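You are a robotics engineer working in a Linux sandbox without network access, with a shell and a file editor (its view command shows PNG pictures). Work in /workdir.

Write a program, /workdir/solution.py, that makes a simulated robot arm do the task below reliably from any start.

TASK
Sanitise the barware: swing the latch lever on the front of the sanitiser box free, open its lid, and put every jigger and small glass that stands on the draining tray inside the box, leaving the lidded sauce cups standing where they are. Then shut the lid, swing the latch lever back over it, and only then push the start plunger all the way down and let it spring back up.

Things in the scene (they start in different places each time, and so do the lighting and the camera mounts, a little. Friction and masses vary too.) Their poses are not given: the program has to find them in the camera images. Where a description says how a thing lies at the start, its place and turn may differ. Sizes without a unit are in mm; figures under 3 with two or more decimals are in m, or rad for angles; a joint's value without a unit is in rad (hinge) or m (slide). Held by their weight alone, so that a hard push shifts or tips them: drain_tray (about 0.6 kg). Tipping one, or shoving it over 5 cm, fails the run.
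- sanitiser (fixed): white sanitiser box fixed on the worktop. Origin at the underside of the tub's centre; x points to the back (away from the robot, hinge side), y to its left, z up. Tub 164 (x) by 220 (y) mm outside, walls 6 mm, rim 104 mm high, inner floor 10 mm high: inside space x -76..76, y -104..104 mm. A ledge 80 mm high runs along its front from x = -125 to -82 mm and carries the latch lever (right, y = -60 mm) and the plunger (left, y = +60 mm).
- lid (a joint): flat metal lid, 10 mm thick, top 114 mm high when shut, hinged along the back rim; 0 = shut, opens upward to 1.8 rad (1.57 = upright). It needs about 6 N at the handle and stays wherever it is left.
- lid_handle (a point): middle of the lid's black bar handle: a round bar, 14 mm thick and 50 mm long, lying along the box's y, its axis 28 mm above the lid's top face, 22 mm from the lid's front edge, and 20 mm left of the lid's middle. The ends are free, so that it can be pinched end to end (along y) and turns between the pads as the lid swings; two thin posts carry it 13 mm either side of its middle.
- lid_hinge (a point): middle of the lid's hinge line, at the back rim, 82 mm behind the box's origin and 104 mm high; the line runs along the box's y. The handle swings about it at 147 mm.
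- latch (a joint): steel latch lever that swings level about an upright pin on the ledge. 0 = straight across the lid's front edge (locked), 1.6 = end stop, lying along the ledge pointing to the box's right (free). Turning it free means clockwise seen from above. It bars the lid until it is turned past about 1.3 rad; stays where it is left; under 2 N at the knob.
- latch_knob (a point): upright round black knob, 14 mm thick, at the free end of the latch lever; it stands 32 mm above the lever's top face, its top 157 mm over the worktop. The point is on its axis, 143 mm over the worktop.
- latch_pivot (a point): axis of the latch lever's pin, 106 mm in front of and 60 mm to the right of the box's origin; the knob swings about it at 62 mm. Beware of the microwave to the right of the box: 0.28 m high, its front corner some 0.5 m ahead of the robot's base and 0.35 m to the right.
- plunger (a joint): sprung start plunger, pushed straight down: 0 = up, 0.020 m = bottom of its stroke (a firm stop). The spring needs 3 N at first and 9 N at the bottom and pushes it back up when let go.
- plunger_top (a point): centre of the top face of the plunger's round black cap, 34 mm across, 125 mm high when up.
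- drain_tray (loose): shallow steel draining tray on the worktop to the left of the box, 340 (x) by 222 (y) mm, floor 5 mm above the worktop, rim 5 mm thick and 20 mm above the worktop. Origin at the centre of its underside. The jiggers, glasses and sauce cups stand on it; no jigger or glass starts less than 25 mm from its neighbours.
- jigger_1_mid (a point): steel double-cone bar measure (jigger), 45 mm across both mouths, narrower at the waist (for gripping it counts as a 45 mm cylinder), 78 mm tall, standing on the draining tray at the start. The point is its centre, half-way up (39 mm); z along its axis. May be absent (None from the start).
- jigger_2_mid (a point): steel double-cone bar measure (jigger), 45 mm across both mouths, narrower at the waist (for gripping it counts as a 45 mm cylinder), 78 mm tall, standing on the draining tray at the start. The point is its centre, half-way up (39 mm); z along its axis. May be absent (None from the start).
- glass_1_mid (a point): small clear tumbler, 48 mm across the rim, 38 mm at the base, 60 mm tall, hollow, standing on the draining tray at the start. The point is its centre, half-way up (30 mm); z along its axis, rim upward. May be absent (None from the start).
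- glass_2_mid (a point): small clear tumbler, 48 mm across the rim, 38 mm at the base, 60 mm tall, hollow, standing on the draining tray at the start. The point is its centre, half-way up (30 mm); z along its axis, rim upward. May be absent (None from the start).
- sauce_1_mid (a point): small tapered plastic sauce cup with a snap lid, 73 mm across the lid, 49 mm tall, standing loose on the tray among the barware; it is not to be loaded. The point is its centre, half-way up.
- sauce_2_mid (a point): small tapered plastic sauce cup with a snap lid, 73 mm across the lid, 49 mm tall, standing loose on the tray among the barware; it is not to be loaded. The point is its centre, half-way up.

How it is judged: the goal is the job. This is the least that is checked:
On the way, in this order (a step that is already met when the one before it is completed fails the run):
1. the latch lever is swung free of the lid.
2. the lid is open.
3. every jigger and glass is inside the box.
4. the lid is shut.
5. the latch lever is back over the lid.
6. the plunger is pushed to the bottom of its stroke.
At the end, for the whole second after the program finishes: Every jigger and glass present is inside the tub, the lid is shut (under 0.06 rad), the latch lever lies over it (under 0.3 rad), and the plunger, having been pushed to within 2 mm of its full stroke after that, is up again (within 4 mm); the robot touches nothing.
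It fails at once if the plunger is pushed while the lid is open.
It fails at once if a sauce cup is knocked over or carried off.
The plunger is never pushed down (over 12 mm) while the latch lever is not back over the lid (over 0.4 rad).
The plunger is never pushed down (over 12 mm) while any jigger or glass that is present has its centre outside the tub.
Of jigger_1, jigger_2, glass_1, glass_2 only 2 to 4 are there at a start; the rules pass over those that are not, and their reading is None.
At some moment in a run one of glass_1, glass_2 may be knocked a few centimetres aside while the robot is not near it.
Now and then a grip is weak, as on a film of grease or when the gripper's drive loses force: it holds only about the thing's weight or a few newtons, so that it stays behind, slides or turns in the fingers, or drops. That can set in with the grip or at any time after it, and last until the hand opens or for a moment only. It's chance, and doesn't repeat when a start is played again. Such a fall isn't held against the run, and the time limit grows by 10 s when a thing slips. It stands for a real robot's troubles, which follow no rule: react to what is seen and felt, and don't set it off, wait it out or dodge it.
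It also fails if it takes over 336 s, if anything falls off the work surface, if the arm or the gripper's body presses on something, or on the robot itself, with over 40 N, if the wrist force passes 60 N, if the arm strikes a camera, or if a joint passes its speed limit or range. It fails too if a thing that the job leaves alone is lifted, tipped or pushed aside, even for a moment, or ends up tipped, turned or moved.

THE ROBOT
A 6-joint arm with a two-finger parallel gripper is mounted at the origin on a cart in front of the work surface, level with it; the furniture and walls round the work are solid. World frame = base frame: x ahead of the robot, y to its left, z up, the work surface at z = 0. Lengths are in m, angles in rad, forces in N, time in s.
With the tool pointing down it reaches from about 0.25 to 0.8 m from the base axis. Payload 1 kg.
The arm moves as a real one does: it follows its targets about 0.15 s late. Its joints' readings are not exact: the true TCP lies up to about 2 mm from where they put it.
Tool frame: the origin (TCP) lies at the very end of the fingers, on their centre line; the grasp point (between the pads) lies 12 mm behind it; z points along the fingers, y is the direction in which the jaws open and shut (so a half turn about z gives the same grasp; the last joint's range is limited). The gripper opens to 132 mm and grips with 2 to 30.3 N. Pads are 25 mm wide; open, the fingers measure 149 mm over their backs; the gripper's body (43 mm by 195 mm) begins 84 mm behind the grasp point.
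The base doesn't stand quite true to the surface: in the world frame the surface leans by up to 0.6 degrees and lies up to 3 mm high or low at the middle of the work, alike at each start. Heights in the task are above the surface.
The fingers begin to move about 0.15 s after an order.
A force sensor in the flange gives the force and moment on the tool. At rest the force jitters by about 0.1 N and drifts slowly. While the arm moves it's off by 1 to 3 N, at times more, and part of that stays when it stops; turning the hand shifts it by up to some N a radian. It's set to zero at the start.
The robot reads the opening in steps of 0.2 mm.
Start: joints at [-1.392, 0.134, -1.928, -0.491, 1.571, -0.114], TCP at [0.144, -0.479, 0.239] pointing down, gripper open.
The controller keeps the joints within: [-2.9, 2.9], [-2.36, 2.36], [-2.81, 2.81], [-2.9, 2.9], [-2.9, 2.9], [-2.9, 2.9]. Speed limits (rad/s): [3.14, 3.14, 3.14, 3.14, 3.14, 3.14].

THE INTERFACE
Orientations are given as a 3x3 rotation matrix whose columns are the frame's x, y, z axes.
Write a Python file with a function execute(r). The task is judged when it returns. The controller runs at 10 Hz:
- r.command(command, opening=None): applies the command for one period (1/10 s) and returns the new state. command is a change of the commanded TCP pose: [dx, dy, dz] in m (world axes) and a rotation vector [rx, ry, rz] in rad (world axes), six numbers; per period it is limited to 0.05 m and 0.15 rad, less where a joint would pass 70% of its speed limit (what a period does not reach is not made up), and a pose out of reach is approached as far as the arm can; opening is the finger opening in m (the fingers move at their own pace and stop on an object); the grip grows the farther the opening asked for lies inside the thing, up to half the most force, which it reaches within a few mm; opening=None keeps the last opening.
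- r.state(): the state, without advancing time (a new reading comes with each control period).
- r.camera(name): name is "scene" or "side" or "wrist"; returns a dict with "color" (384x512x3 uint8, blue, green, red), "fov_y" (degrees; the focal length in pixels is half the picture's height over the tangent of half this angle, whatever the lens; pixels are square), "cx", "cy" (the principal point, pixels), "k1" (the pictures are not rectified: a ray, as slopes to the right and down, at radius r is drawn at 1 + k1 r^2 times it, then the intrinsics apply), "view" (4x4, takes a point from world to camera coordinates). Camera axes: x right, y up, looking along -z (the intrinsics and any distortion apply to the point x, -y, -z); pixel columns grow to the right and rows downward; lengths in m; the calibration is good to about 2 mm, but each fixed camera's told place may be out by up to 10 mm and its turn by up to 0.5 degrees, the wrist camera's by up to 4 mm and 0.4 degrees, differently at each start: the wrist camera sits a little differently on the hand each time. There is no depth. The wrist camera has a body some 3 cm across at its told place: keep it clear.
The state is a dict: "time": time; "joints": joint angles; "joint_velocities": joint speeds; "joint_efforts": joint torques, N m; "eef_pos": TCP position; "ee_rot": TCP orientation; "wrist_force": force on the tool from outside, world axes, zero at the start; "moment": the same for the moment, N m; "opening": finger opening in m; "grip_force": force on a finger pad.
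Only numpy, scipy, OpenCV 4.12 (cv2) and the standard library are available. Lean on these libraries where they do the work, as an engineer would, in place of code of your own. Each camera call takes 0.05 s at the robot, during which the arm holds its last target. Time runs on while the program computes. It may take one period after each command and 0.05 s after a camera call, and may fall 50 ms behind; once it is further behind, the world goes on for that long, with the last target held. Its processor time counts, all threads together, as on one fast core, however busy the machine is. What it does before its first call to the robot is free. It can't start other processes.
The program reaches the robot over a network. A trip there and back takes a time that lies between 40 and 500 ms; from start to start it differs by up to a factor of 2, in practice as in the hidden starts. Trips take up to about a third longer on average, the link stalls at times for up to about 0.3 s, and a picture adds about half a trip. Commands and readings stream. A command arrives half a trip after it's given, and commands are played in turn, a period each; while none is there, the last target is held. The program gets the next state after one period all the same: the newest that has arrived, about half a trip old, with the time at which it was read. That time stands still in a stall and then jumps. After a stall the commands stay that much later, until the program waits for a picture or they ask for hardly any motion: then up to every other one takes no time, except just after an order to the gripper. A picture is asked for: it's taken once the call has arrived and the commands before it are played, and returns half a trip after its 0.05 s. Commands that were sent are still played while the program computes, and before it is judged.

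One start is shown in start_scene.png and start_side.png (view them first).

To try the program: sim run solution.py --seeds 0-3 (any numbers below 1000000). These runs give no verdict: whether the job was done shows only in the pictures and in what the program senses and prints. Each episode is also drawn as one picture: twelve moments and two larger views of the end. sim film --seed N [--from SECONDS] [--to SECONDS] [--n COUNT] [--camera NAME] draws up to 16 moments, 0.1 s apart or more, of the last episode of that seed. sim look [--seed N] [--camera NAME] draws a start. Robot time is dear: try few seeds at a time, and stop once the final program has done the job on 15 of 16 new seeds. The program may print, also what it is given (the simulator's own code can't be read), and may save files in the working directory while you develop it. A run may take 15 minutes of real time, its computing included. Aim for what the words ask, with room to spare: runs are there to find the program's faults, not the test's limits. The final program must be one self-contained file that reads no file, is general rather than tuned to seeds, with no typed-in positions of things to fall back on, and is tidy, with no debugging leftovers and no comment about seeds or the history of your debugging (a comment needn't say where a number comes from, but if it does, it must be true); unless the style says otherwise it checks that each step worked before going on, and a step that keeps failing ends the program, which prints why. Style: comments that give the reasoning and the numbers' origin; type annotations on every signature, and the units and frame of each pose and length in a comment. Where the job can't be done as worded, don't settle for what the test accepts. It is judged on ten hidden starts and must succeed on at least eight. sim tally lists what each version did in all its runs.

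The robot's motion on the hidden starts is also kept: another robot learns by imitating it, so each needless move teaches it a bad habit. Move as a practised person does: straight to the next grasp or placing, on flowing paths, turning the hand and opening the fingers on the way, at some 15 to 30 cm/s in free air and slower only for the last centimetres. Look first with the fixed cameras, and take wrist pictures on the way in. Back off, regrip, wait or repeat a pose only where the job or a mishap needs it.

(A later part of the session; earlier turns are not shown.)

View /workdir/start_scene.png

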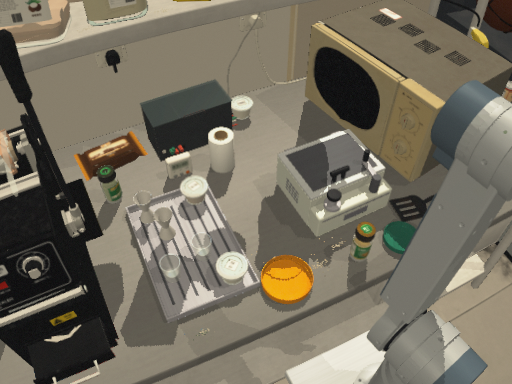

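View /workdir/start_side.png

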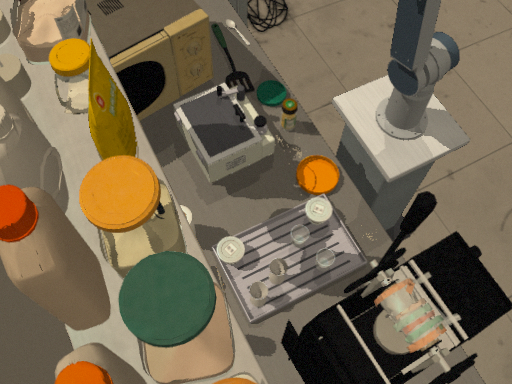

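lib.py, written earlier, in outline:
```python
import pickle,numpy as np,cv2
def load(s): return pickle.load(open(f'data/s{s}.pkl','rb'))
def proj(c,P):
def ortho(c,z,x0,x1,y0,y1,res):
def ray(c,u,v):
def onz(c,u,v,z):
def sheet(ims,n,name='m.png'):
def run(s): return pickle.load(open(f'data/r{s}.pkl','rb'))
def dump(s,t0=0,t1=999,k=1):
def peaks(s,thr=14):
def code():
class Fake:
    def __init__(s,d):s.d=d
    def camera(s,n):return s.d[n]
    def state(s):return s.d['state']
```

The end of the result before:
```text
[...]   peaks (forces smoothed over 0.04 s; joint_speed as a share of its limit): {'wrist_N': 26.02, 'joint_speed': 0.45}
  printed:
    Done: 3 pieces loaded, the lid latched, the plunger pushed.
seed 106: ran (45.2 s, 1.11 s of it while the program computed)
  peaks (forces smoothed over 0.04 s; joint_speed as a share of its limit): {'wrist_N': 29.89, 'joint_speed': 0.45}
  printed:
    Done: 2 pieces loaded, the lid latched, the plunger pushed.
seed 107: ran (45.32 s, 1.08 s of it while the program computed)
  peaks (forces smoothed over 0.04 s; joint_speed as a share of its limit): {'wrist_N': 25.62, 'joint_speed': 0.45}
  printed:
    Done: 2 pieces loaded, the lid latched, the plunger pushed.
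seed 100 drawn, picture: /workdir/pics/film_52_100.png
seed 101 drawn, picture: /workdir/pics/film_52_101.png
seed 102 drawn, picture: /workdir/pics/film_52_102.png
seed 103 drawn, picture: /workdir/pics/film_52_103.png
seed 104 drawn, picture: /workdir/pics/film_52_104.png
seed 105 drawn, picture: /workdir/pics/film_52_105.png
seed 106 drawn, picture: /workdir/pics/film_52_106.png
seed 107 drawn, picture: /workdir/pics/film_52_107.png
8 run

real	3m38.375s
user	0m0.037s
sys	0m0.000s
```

```bash
cd /workdir; cat > chk.py <<'E'
import sys,glob,subprocess;from lib import *
I=[]
for s in range(int(sys.argv[1]),int(sys.argv[2])+1):
    a=cv2.imread(subprocess.check_output(f'sim look --seed {s} --camera side',shell=True,text=True).split()[-1]);e=cv2.imread(sorted(glob.glob(f'pics/film_*_{s}.png'))[-1])[675:]
    b=cv2.resize(e[:,600:],(512,384));c=lambda x:cv2.resize(x[60:340,150:400],(350,392),interpolation=cv2.INTER_CUBIC)
    im=np.hstack([c(a),c(b),e[:392,200:500]]);cv2.putText(im,str(s),(5,25),0,.8,(0,255,255),2);I.append(im)
sheet(I,2)
E
python3 chk.py 100 107
```

View /workdir/m.png

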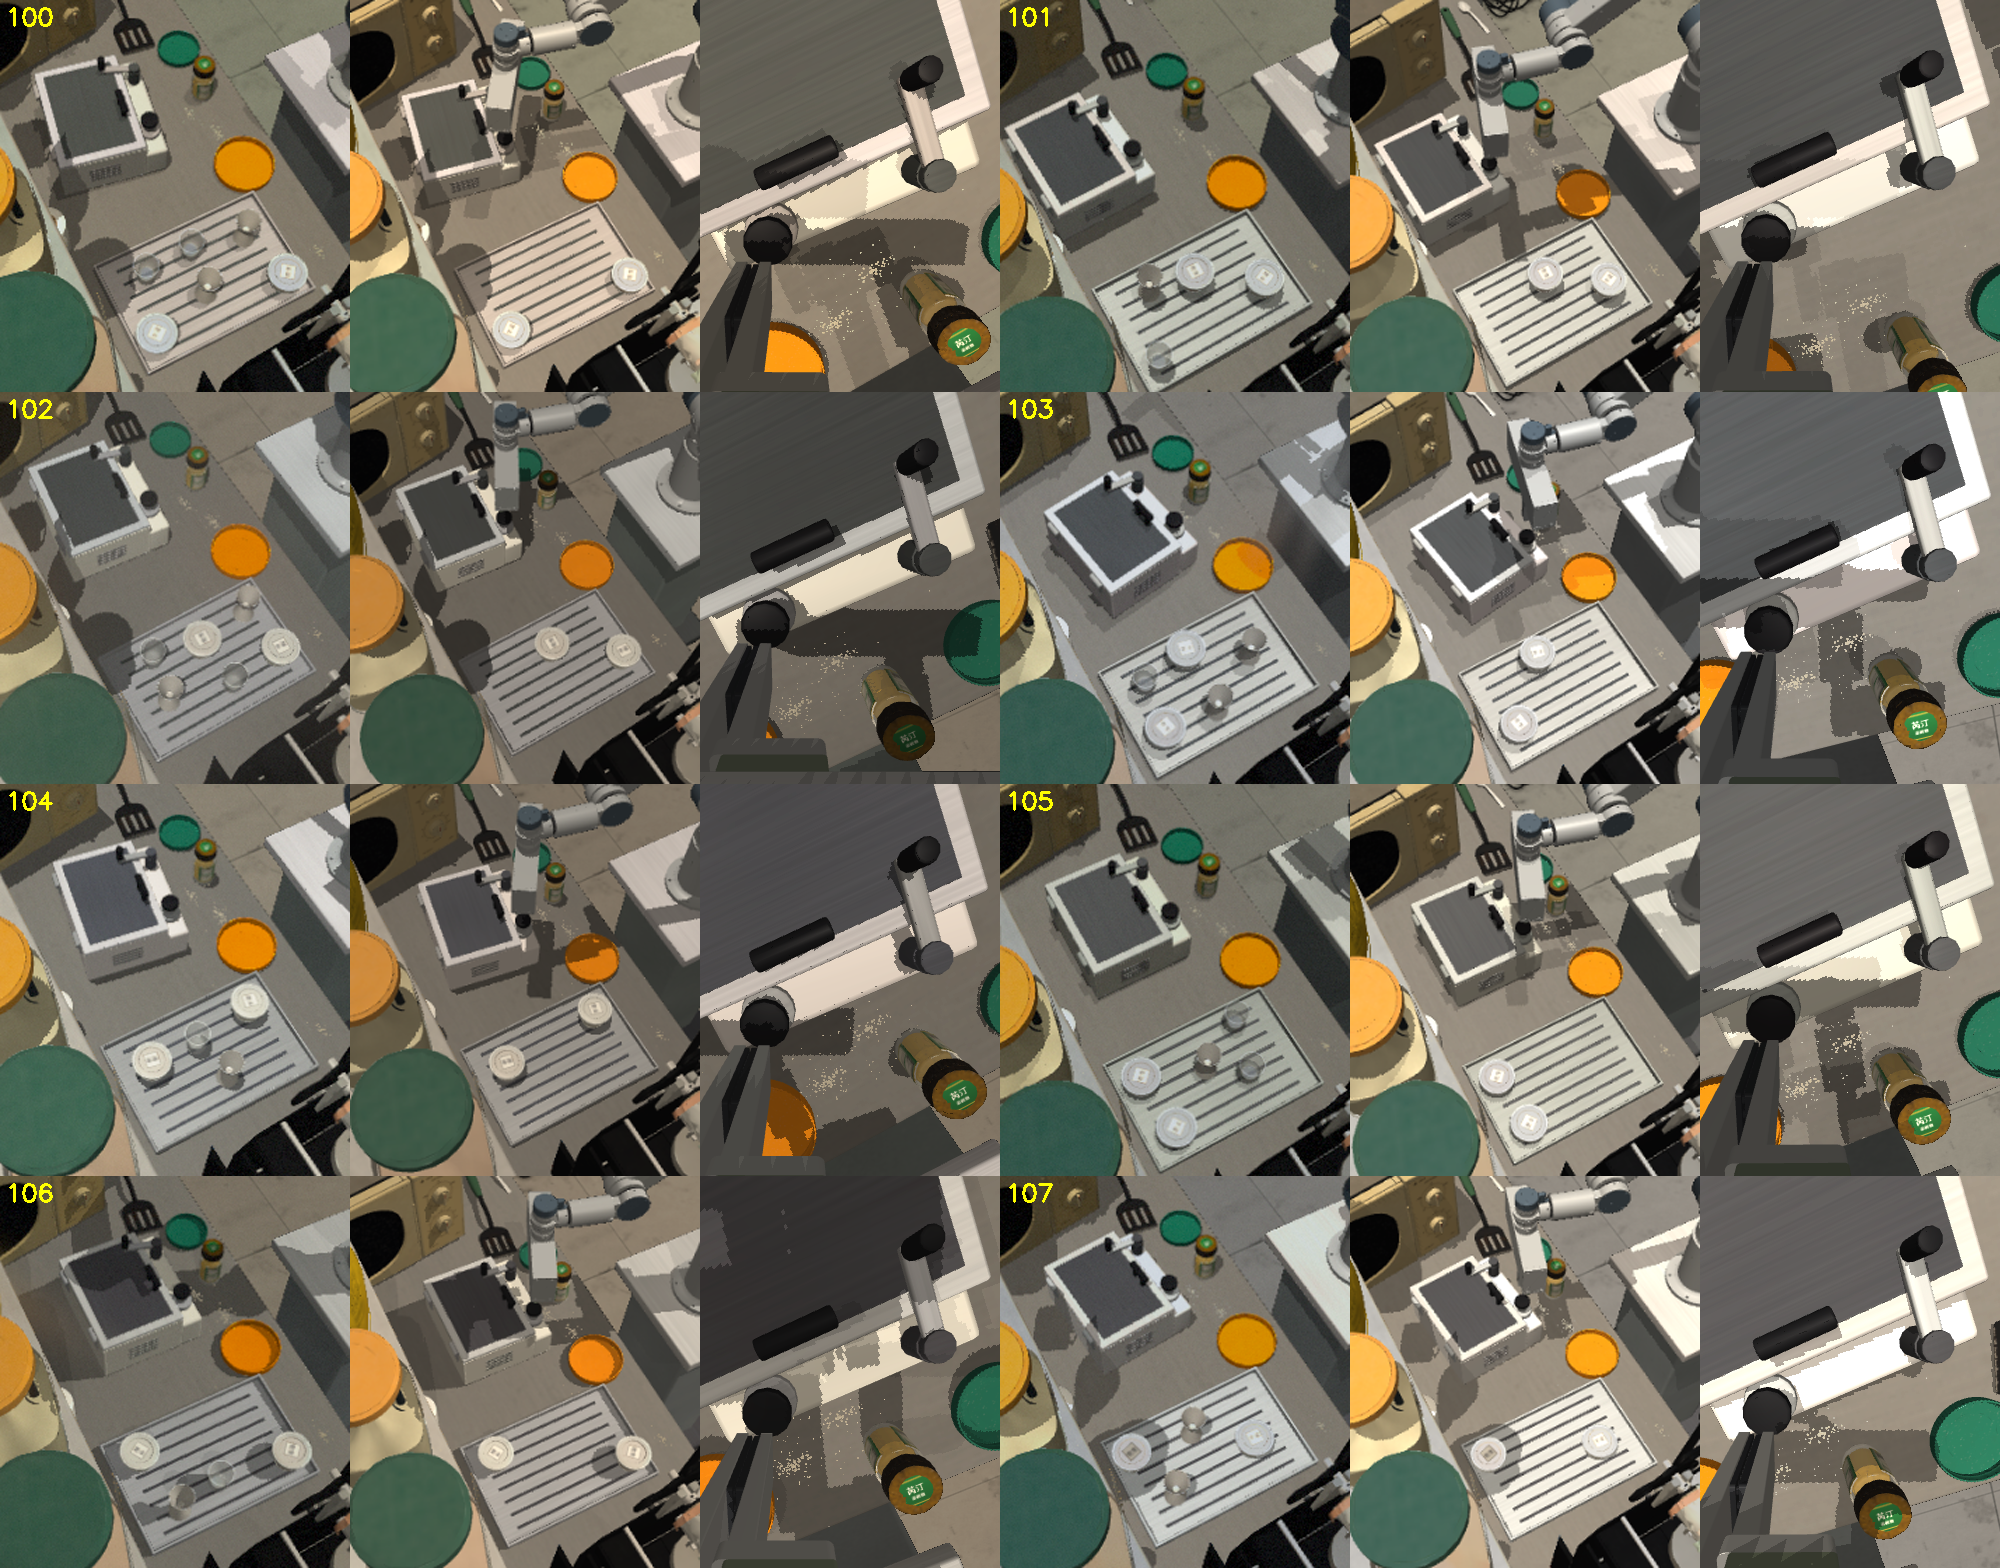

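```bash
cd /workdir; sim run solution.py --seeds 108-115 | grep -v drawn; python3 chk.py 108 115; python3 - <<'E'
from lib import *
m=code();m.DBG=lambda*a:0
for s in (20,21,22,23,24,26,27):
    j,f,P=job(m,s)
    for p in P[3:]:f.d[p[0]]=p[1]
    ps=j.fixed_pictures();print(s,round(m.scan(ps,j.box.lid_edges,np.arange(1.2,1.8,.02)),3),round(m.scan(ps[1:],j.box.latch_edges,np.arange(1.1,1.62,.04)),3))
E
```

View /workdir/m.png

```text
seed 108: ran (45.67 s, 1.29 s of it while the program computed)
  peaks (forces smoothed over 0.04 s; joint_speed as a share of its limit): {'wrist_N': 28.31, 'joint_speed': 0.45}
  printed:
    Done: 2 pieces loaded, the lid latched, the plunger pushed.
seed 109: ran (46.79 s, 1.41 s of it while the program computed)
  peaks (forces smoothed over 0.04 s; joint_speed as a share of its limit): {'wrist_N': 27.85, 'joint_speed': 0.45}
  printed:
    Done: 2 pieces loaded, the lid latched, the plunger pushed.
seed 110: ran (45.58 s, 1.16 s of it while the program computed)
  peaks (forces smoothed over 0.04 s; joint_speed as a share of its limit): {'wrist_N': 27.56, 'joint_speed': 0.45}
  printed:
    Done: 2 pieces loaded, the lid latched, the plunger pushed.
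seed 111: ran (46.28 s, 1.23 s of it while the program computed)
  peaks (forces smoothed over 0.04 s; joint_speed as a share of its limit): {'wrist_N': 27.92, 'joint_speed': 0.45}
  printed:
    Done: 2 pieces loaded, the lid latched, the plunger pushed.
seed 112: ran (45.98 s, 1.05 s of it while the program computed)
  peaks (forces smoothed over 0.04 s; joint_speed as a share of its limit): {'wrist_N': 30.21, 'joint_speed': 0.45}
  printed:
    Done: 2 pieces loaded, the lid latched, the plunger pushed.
seed 113: ran (53.56 s, 1.32 s of it while the program computed)
  peaks (forces smoothed over 0.04 s; joint_speed as a share of its limit): {'wrist_N': 29.77, 'joint_speed': 0.45}
  printed:
    Done: 3 pieces loaded, the lid latched, the plunger pushed.
seed 114: ran (46.1 s, 1.44 s of it while the program computed)
  peaks (forces smoothed over 0.04 s; joint_speed as a share of its limit): {'wrist_N': 25.94, 'joint_speed': 0.45}
  printed:
    Done: 2 pieces loaded, the lid latched, the plunger pushed.
seed 115: ran (54.9 s, 1.53 s of it while the program computed)
  peaks (forces smoothed over 0.04 s; joint_speed as a share of its limit): {'wrist_N': 28.97, 'joint_speed': 0.45}
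  printed:
    Done: 3 pieces loaded, the lid latched, the plunger pushed.
8 run
20 1.48 1.492
21 1.468 1.42
22 1.472 1.42
23 1.472 1.476
24 1.448 1.428
26 1.452 1.06
27 1.452 1.396
```

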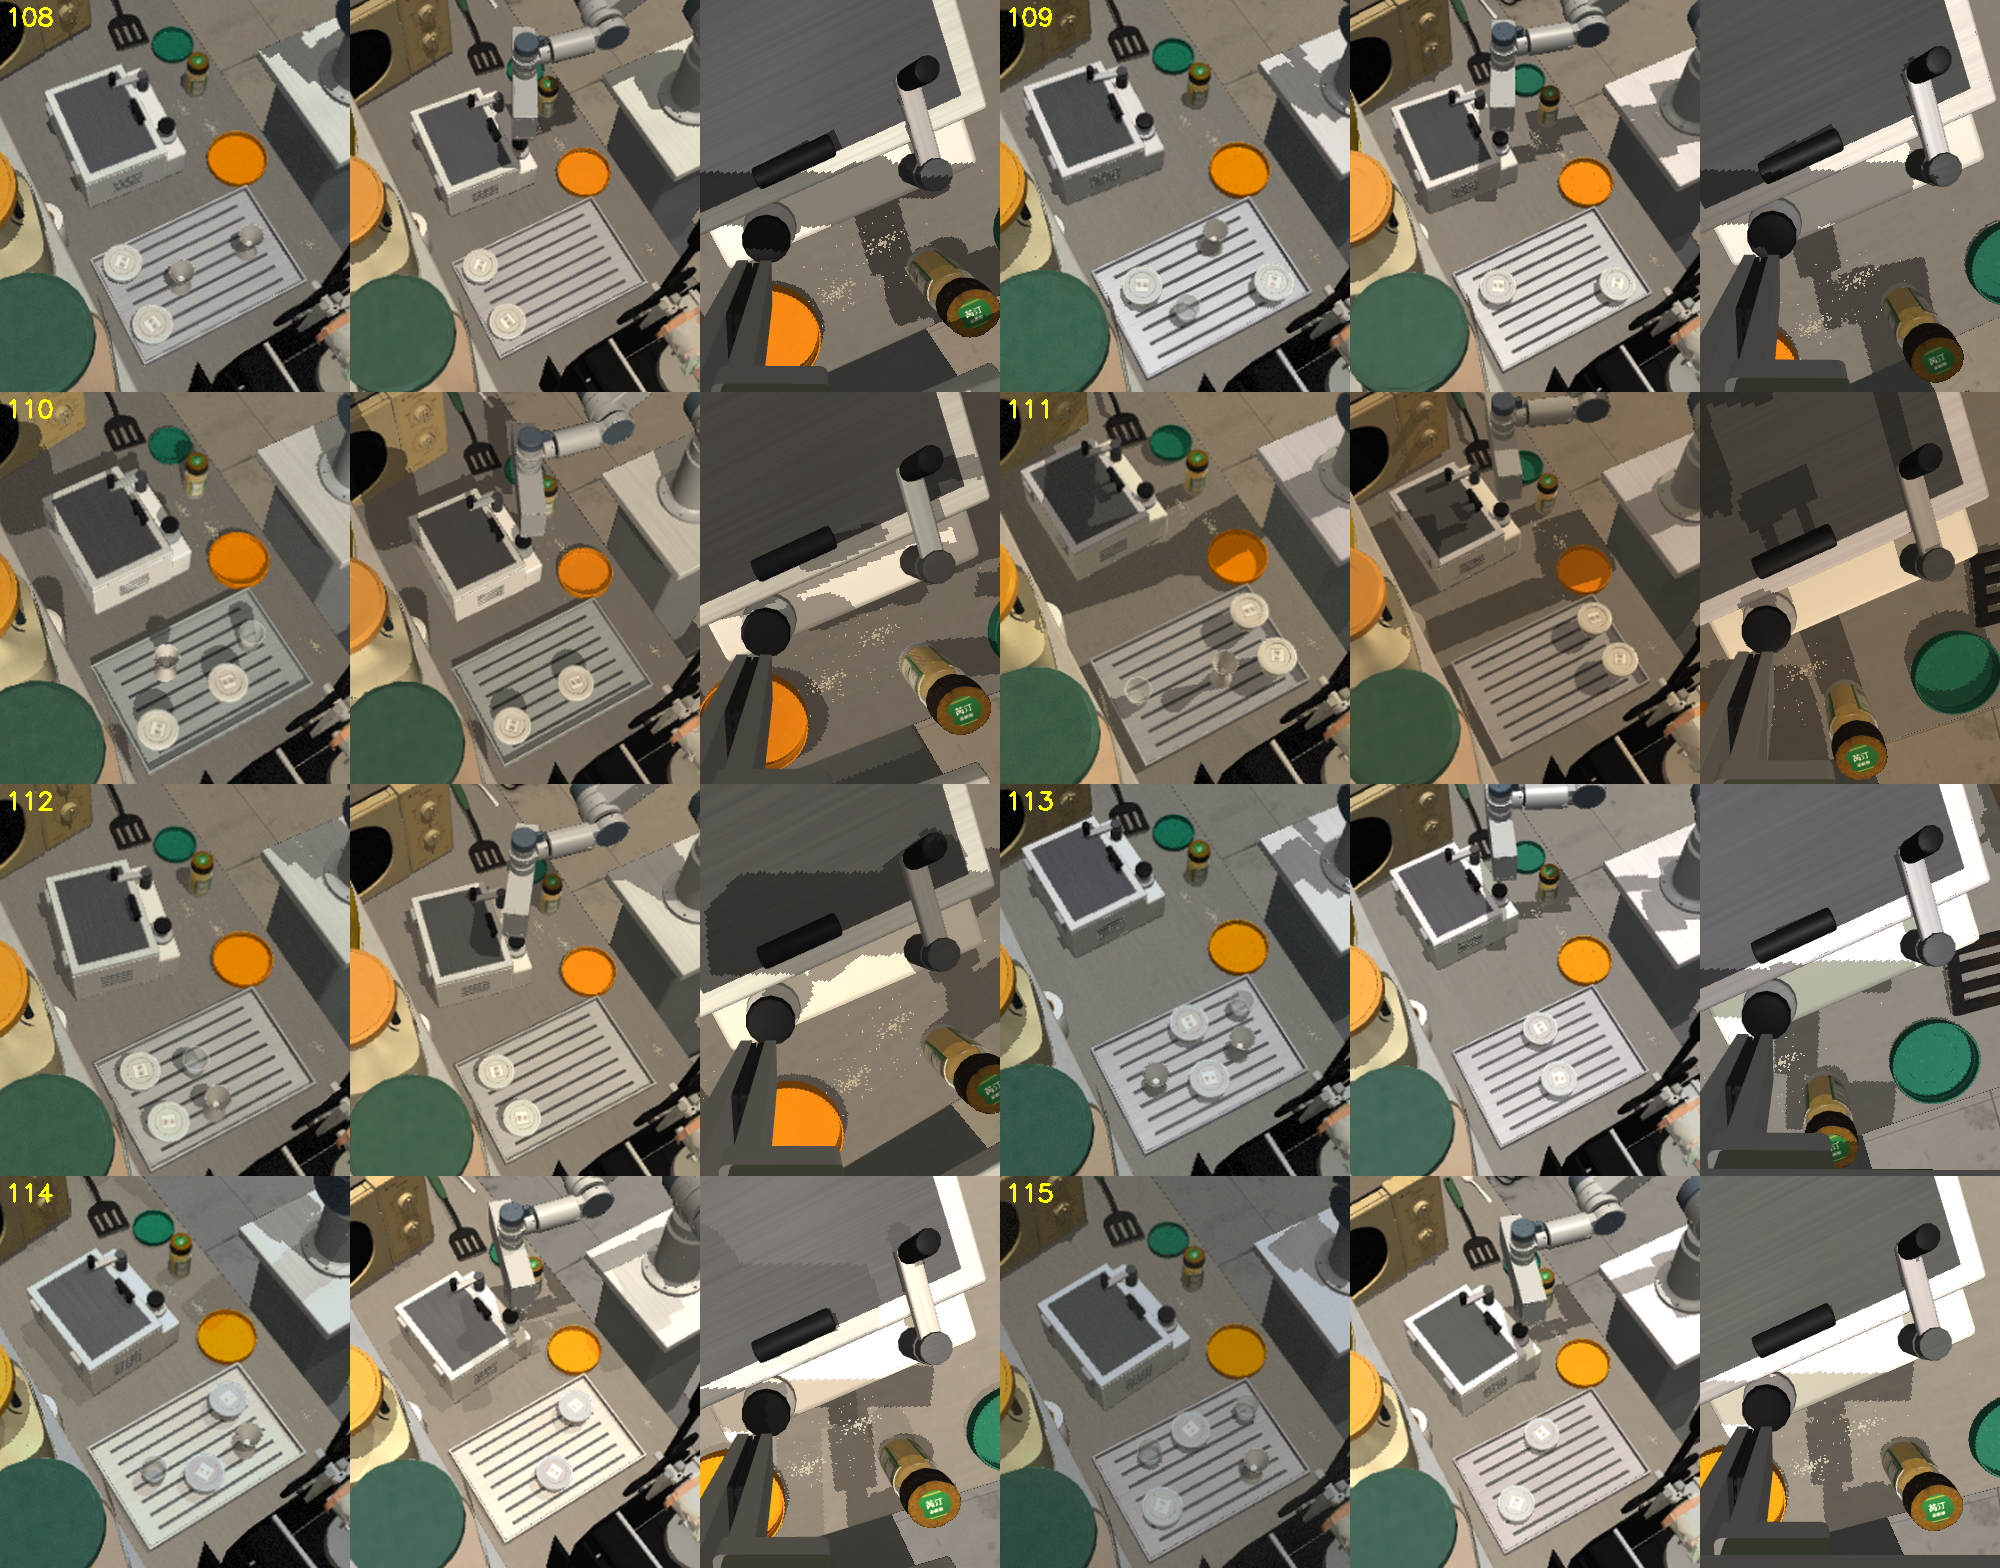

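```bash
cd /workdir; python3 - <<'E'
from lib import *;import ast
m=code();m.DBG=lambda*a:0
for s in (20,21,22,23,24,26,27):
    j,f,P=job(m,s);f.d['wrist']=P[-2][1];a=m.scan([j.wrist.take(.07)],j.box.latch_edges,np.arange(1.0,1.62,.04));f.d['wrist']=P[-1][1]
    L=[l for l in run(s)[0] if l[1]==.006 and l[2]['grip_force']>8 and l[2]['time']>20][1][2];k=m.to_local(j.box.place,L['eef_pos']-.012*L['ee_rot'][:,2])-m.LATCH_PIVOT
    print(s,'free',round(a,2),'regrip at',round(-np.arctan2(k[1],k[0]),2),'F',np.linalg.norm(L['wrist_force']).round(1),'locked',round(m.scan([j.wrist.take(0)],j.box.latch_edges,np.arange(0,1.62,.04)),2))
src=open('solution.py').read();t=ast.parse(src)
print('unannotated',[n.name for n in ast.walk(t) if isinstance(n,ast.FunctionDef) and (n.returns is None or any(a.annotation is None and a.arg!='self' for a in n.args.args))])
import re;print('unused',[w for w in set(re.findall(r'\b[A-Z][A-Z_]{3,}\b|(?<=def )\w+',src)) if len(re.findall(r'\b'+w+r'\b',src))<2])
E
grep -niE 'seed|dbg|open\(|pickle' solution.py; wc -l solution.py; sim tally | tail -12
```

```text
20 free 0.97 regrip at 1.52 F 5.9 locked 0.07
21 free 1.07 regrip at 1.51 F 2.8 locked 0.06
22 free 0.98 regrip at 1.51 F 1.5 locked 0.06
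23 free 0.99 regrip at 1.51 F 4.7 locked 0.05
24 free 1.06 regrip at 1.52 F 2.6 locked 0.06
26 free 1.09 regrip at 1.52 F 2.5 locked 0.09
27 free 1.02 regrip at 1.51 F 2.2 locked 0.06
unannotated []
unused ['execute', 'BORDER_CONSTANT', 'INTER_LINEAR']
1289 solution.py
version 1, grab.py: 2 runs, on seeds 0-1; peak wrist force 0 N, highest fall 0 mm, largest shift of a thing to be left alone 0 mm
version 2, grab.py: 18 runs, on seeds 2-19; peak wrist force 0 N, highest fall 0 mm, largest shift of a thing to be left alone 0 mm
version 3, dev.py: 2 runs, on seeds 5-6; peak wrist force 61 N, highest fall 0 mm, largest shift of a thing to be left alone 0 mm
version 4, dev.py: 2 runs, on seeds 5-6; peak wrist force 76 N, highest fall 30 mm, largest shift of a thing to be left alone 0 mm
version 5, dev.py: 4 runs, on seeds 6-9; peak wrist force 59 N, highest fall 2 mm, largest shift of a thing to be left alone 0 mm
version 6, dev.py: 4 runs, on seeds 10-13; peak wrist force 84 N, highest fall 115 mm, largest shift of a thing to be left alone 3 mm
version 7, dev.py: 8 runs, on seeds 20-27; peak wrist force 43 N, highest fall 2 mm, largest shift of a thing to be left alone 0 mm
version 8, dev.py: 4 runs, on seeds 14-17; peak wrist force 62 N, highest fall 113 mm, largest shift of a thing to be left alone 2 mm
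version 9, solution.py as it stands: 16 runs, on seeds 100-115; peak wrist force 30 N, highest fall 1 mm, largest shift of a thing to be left alone 0 mm
```

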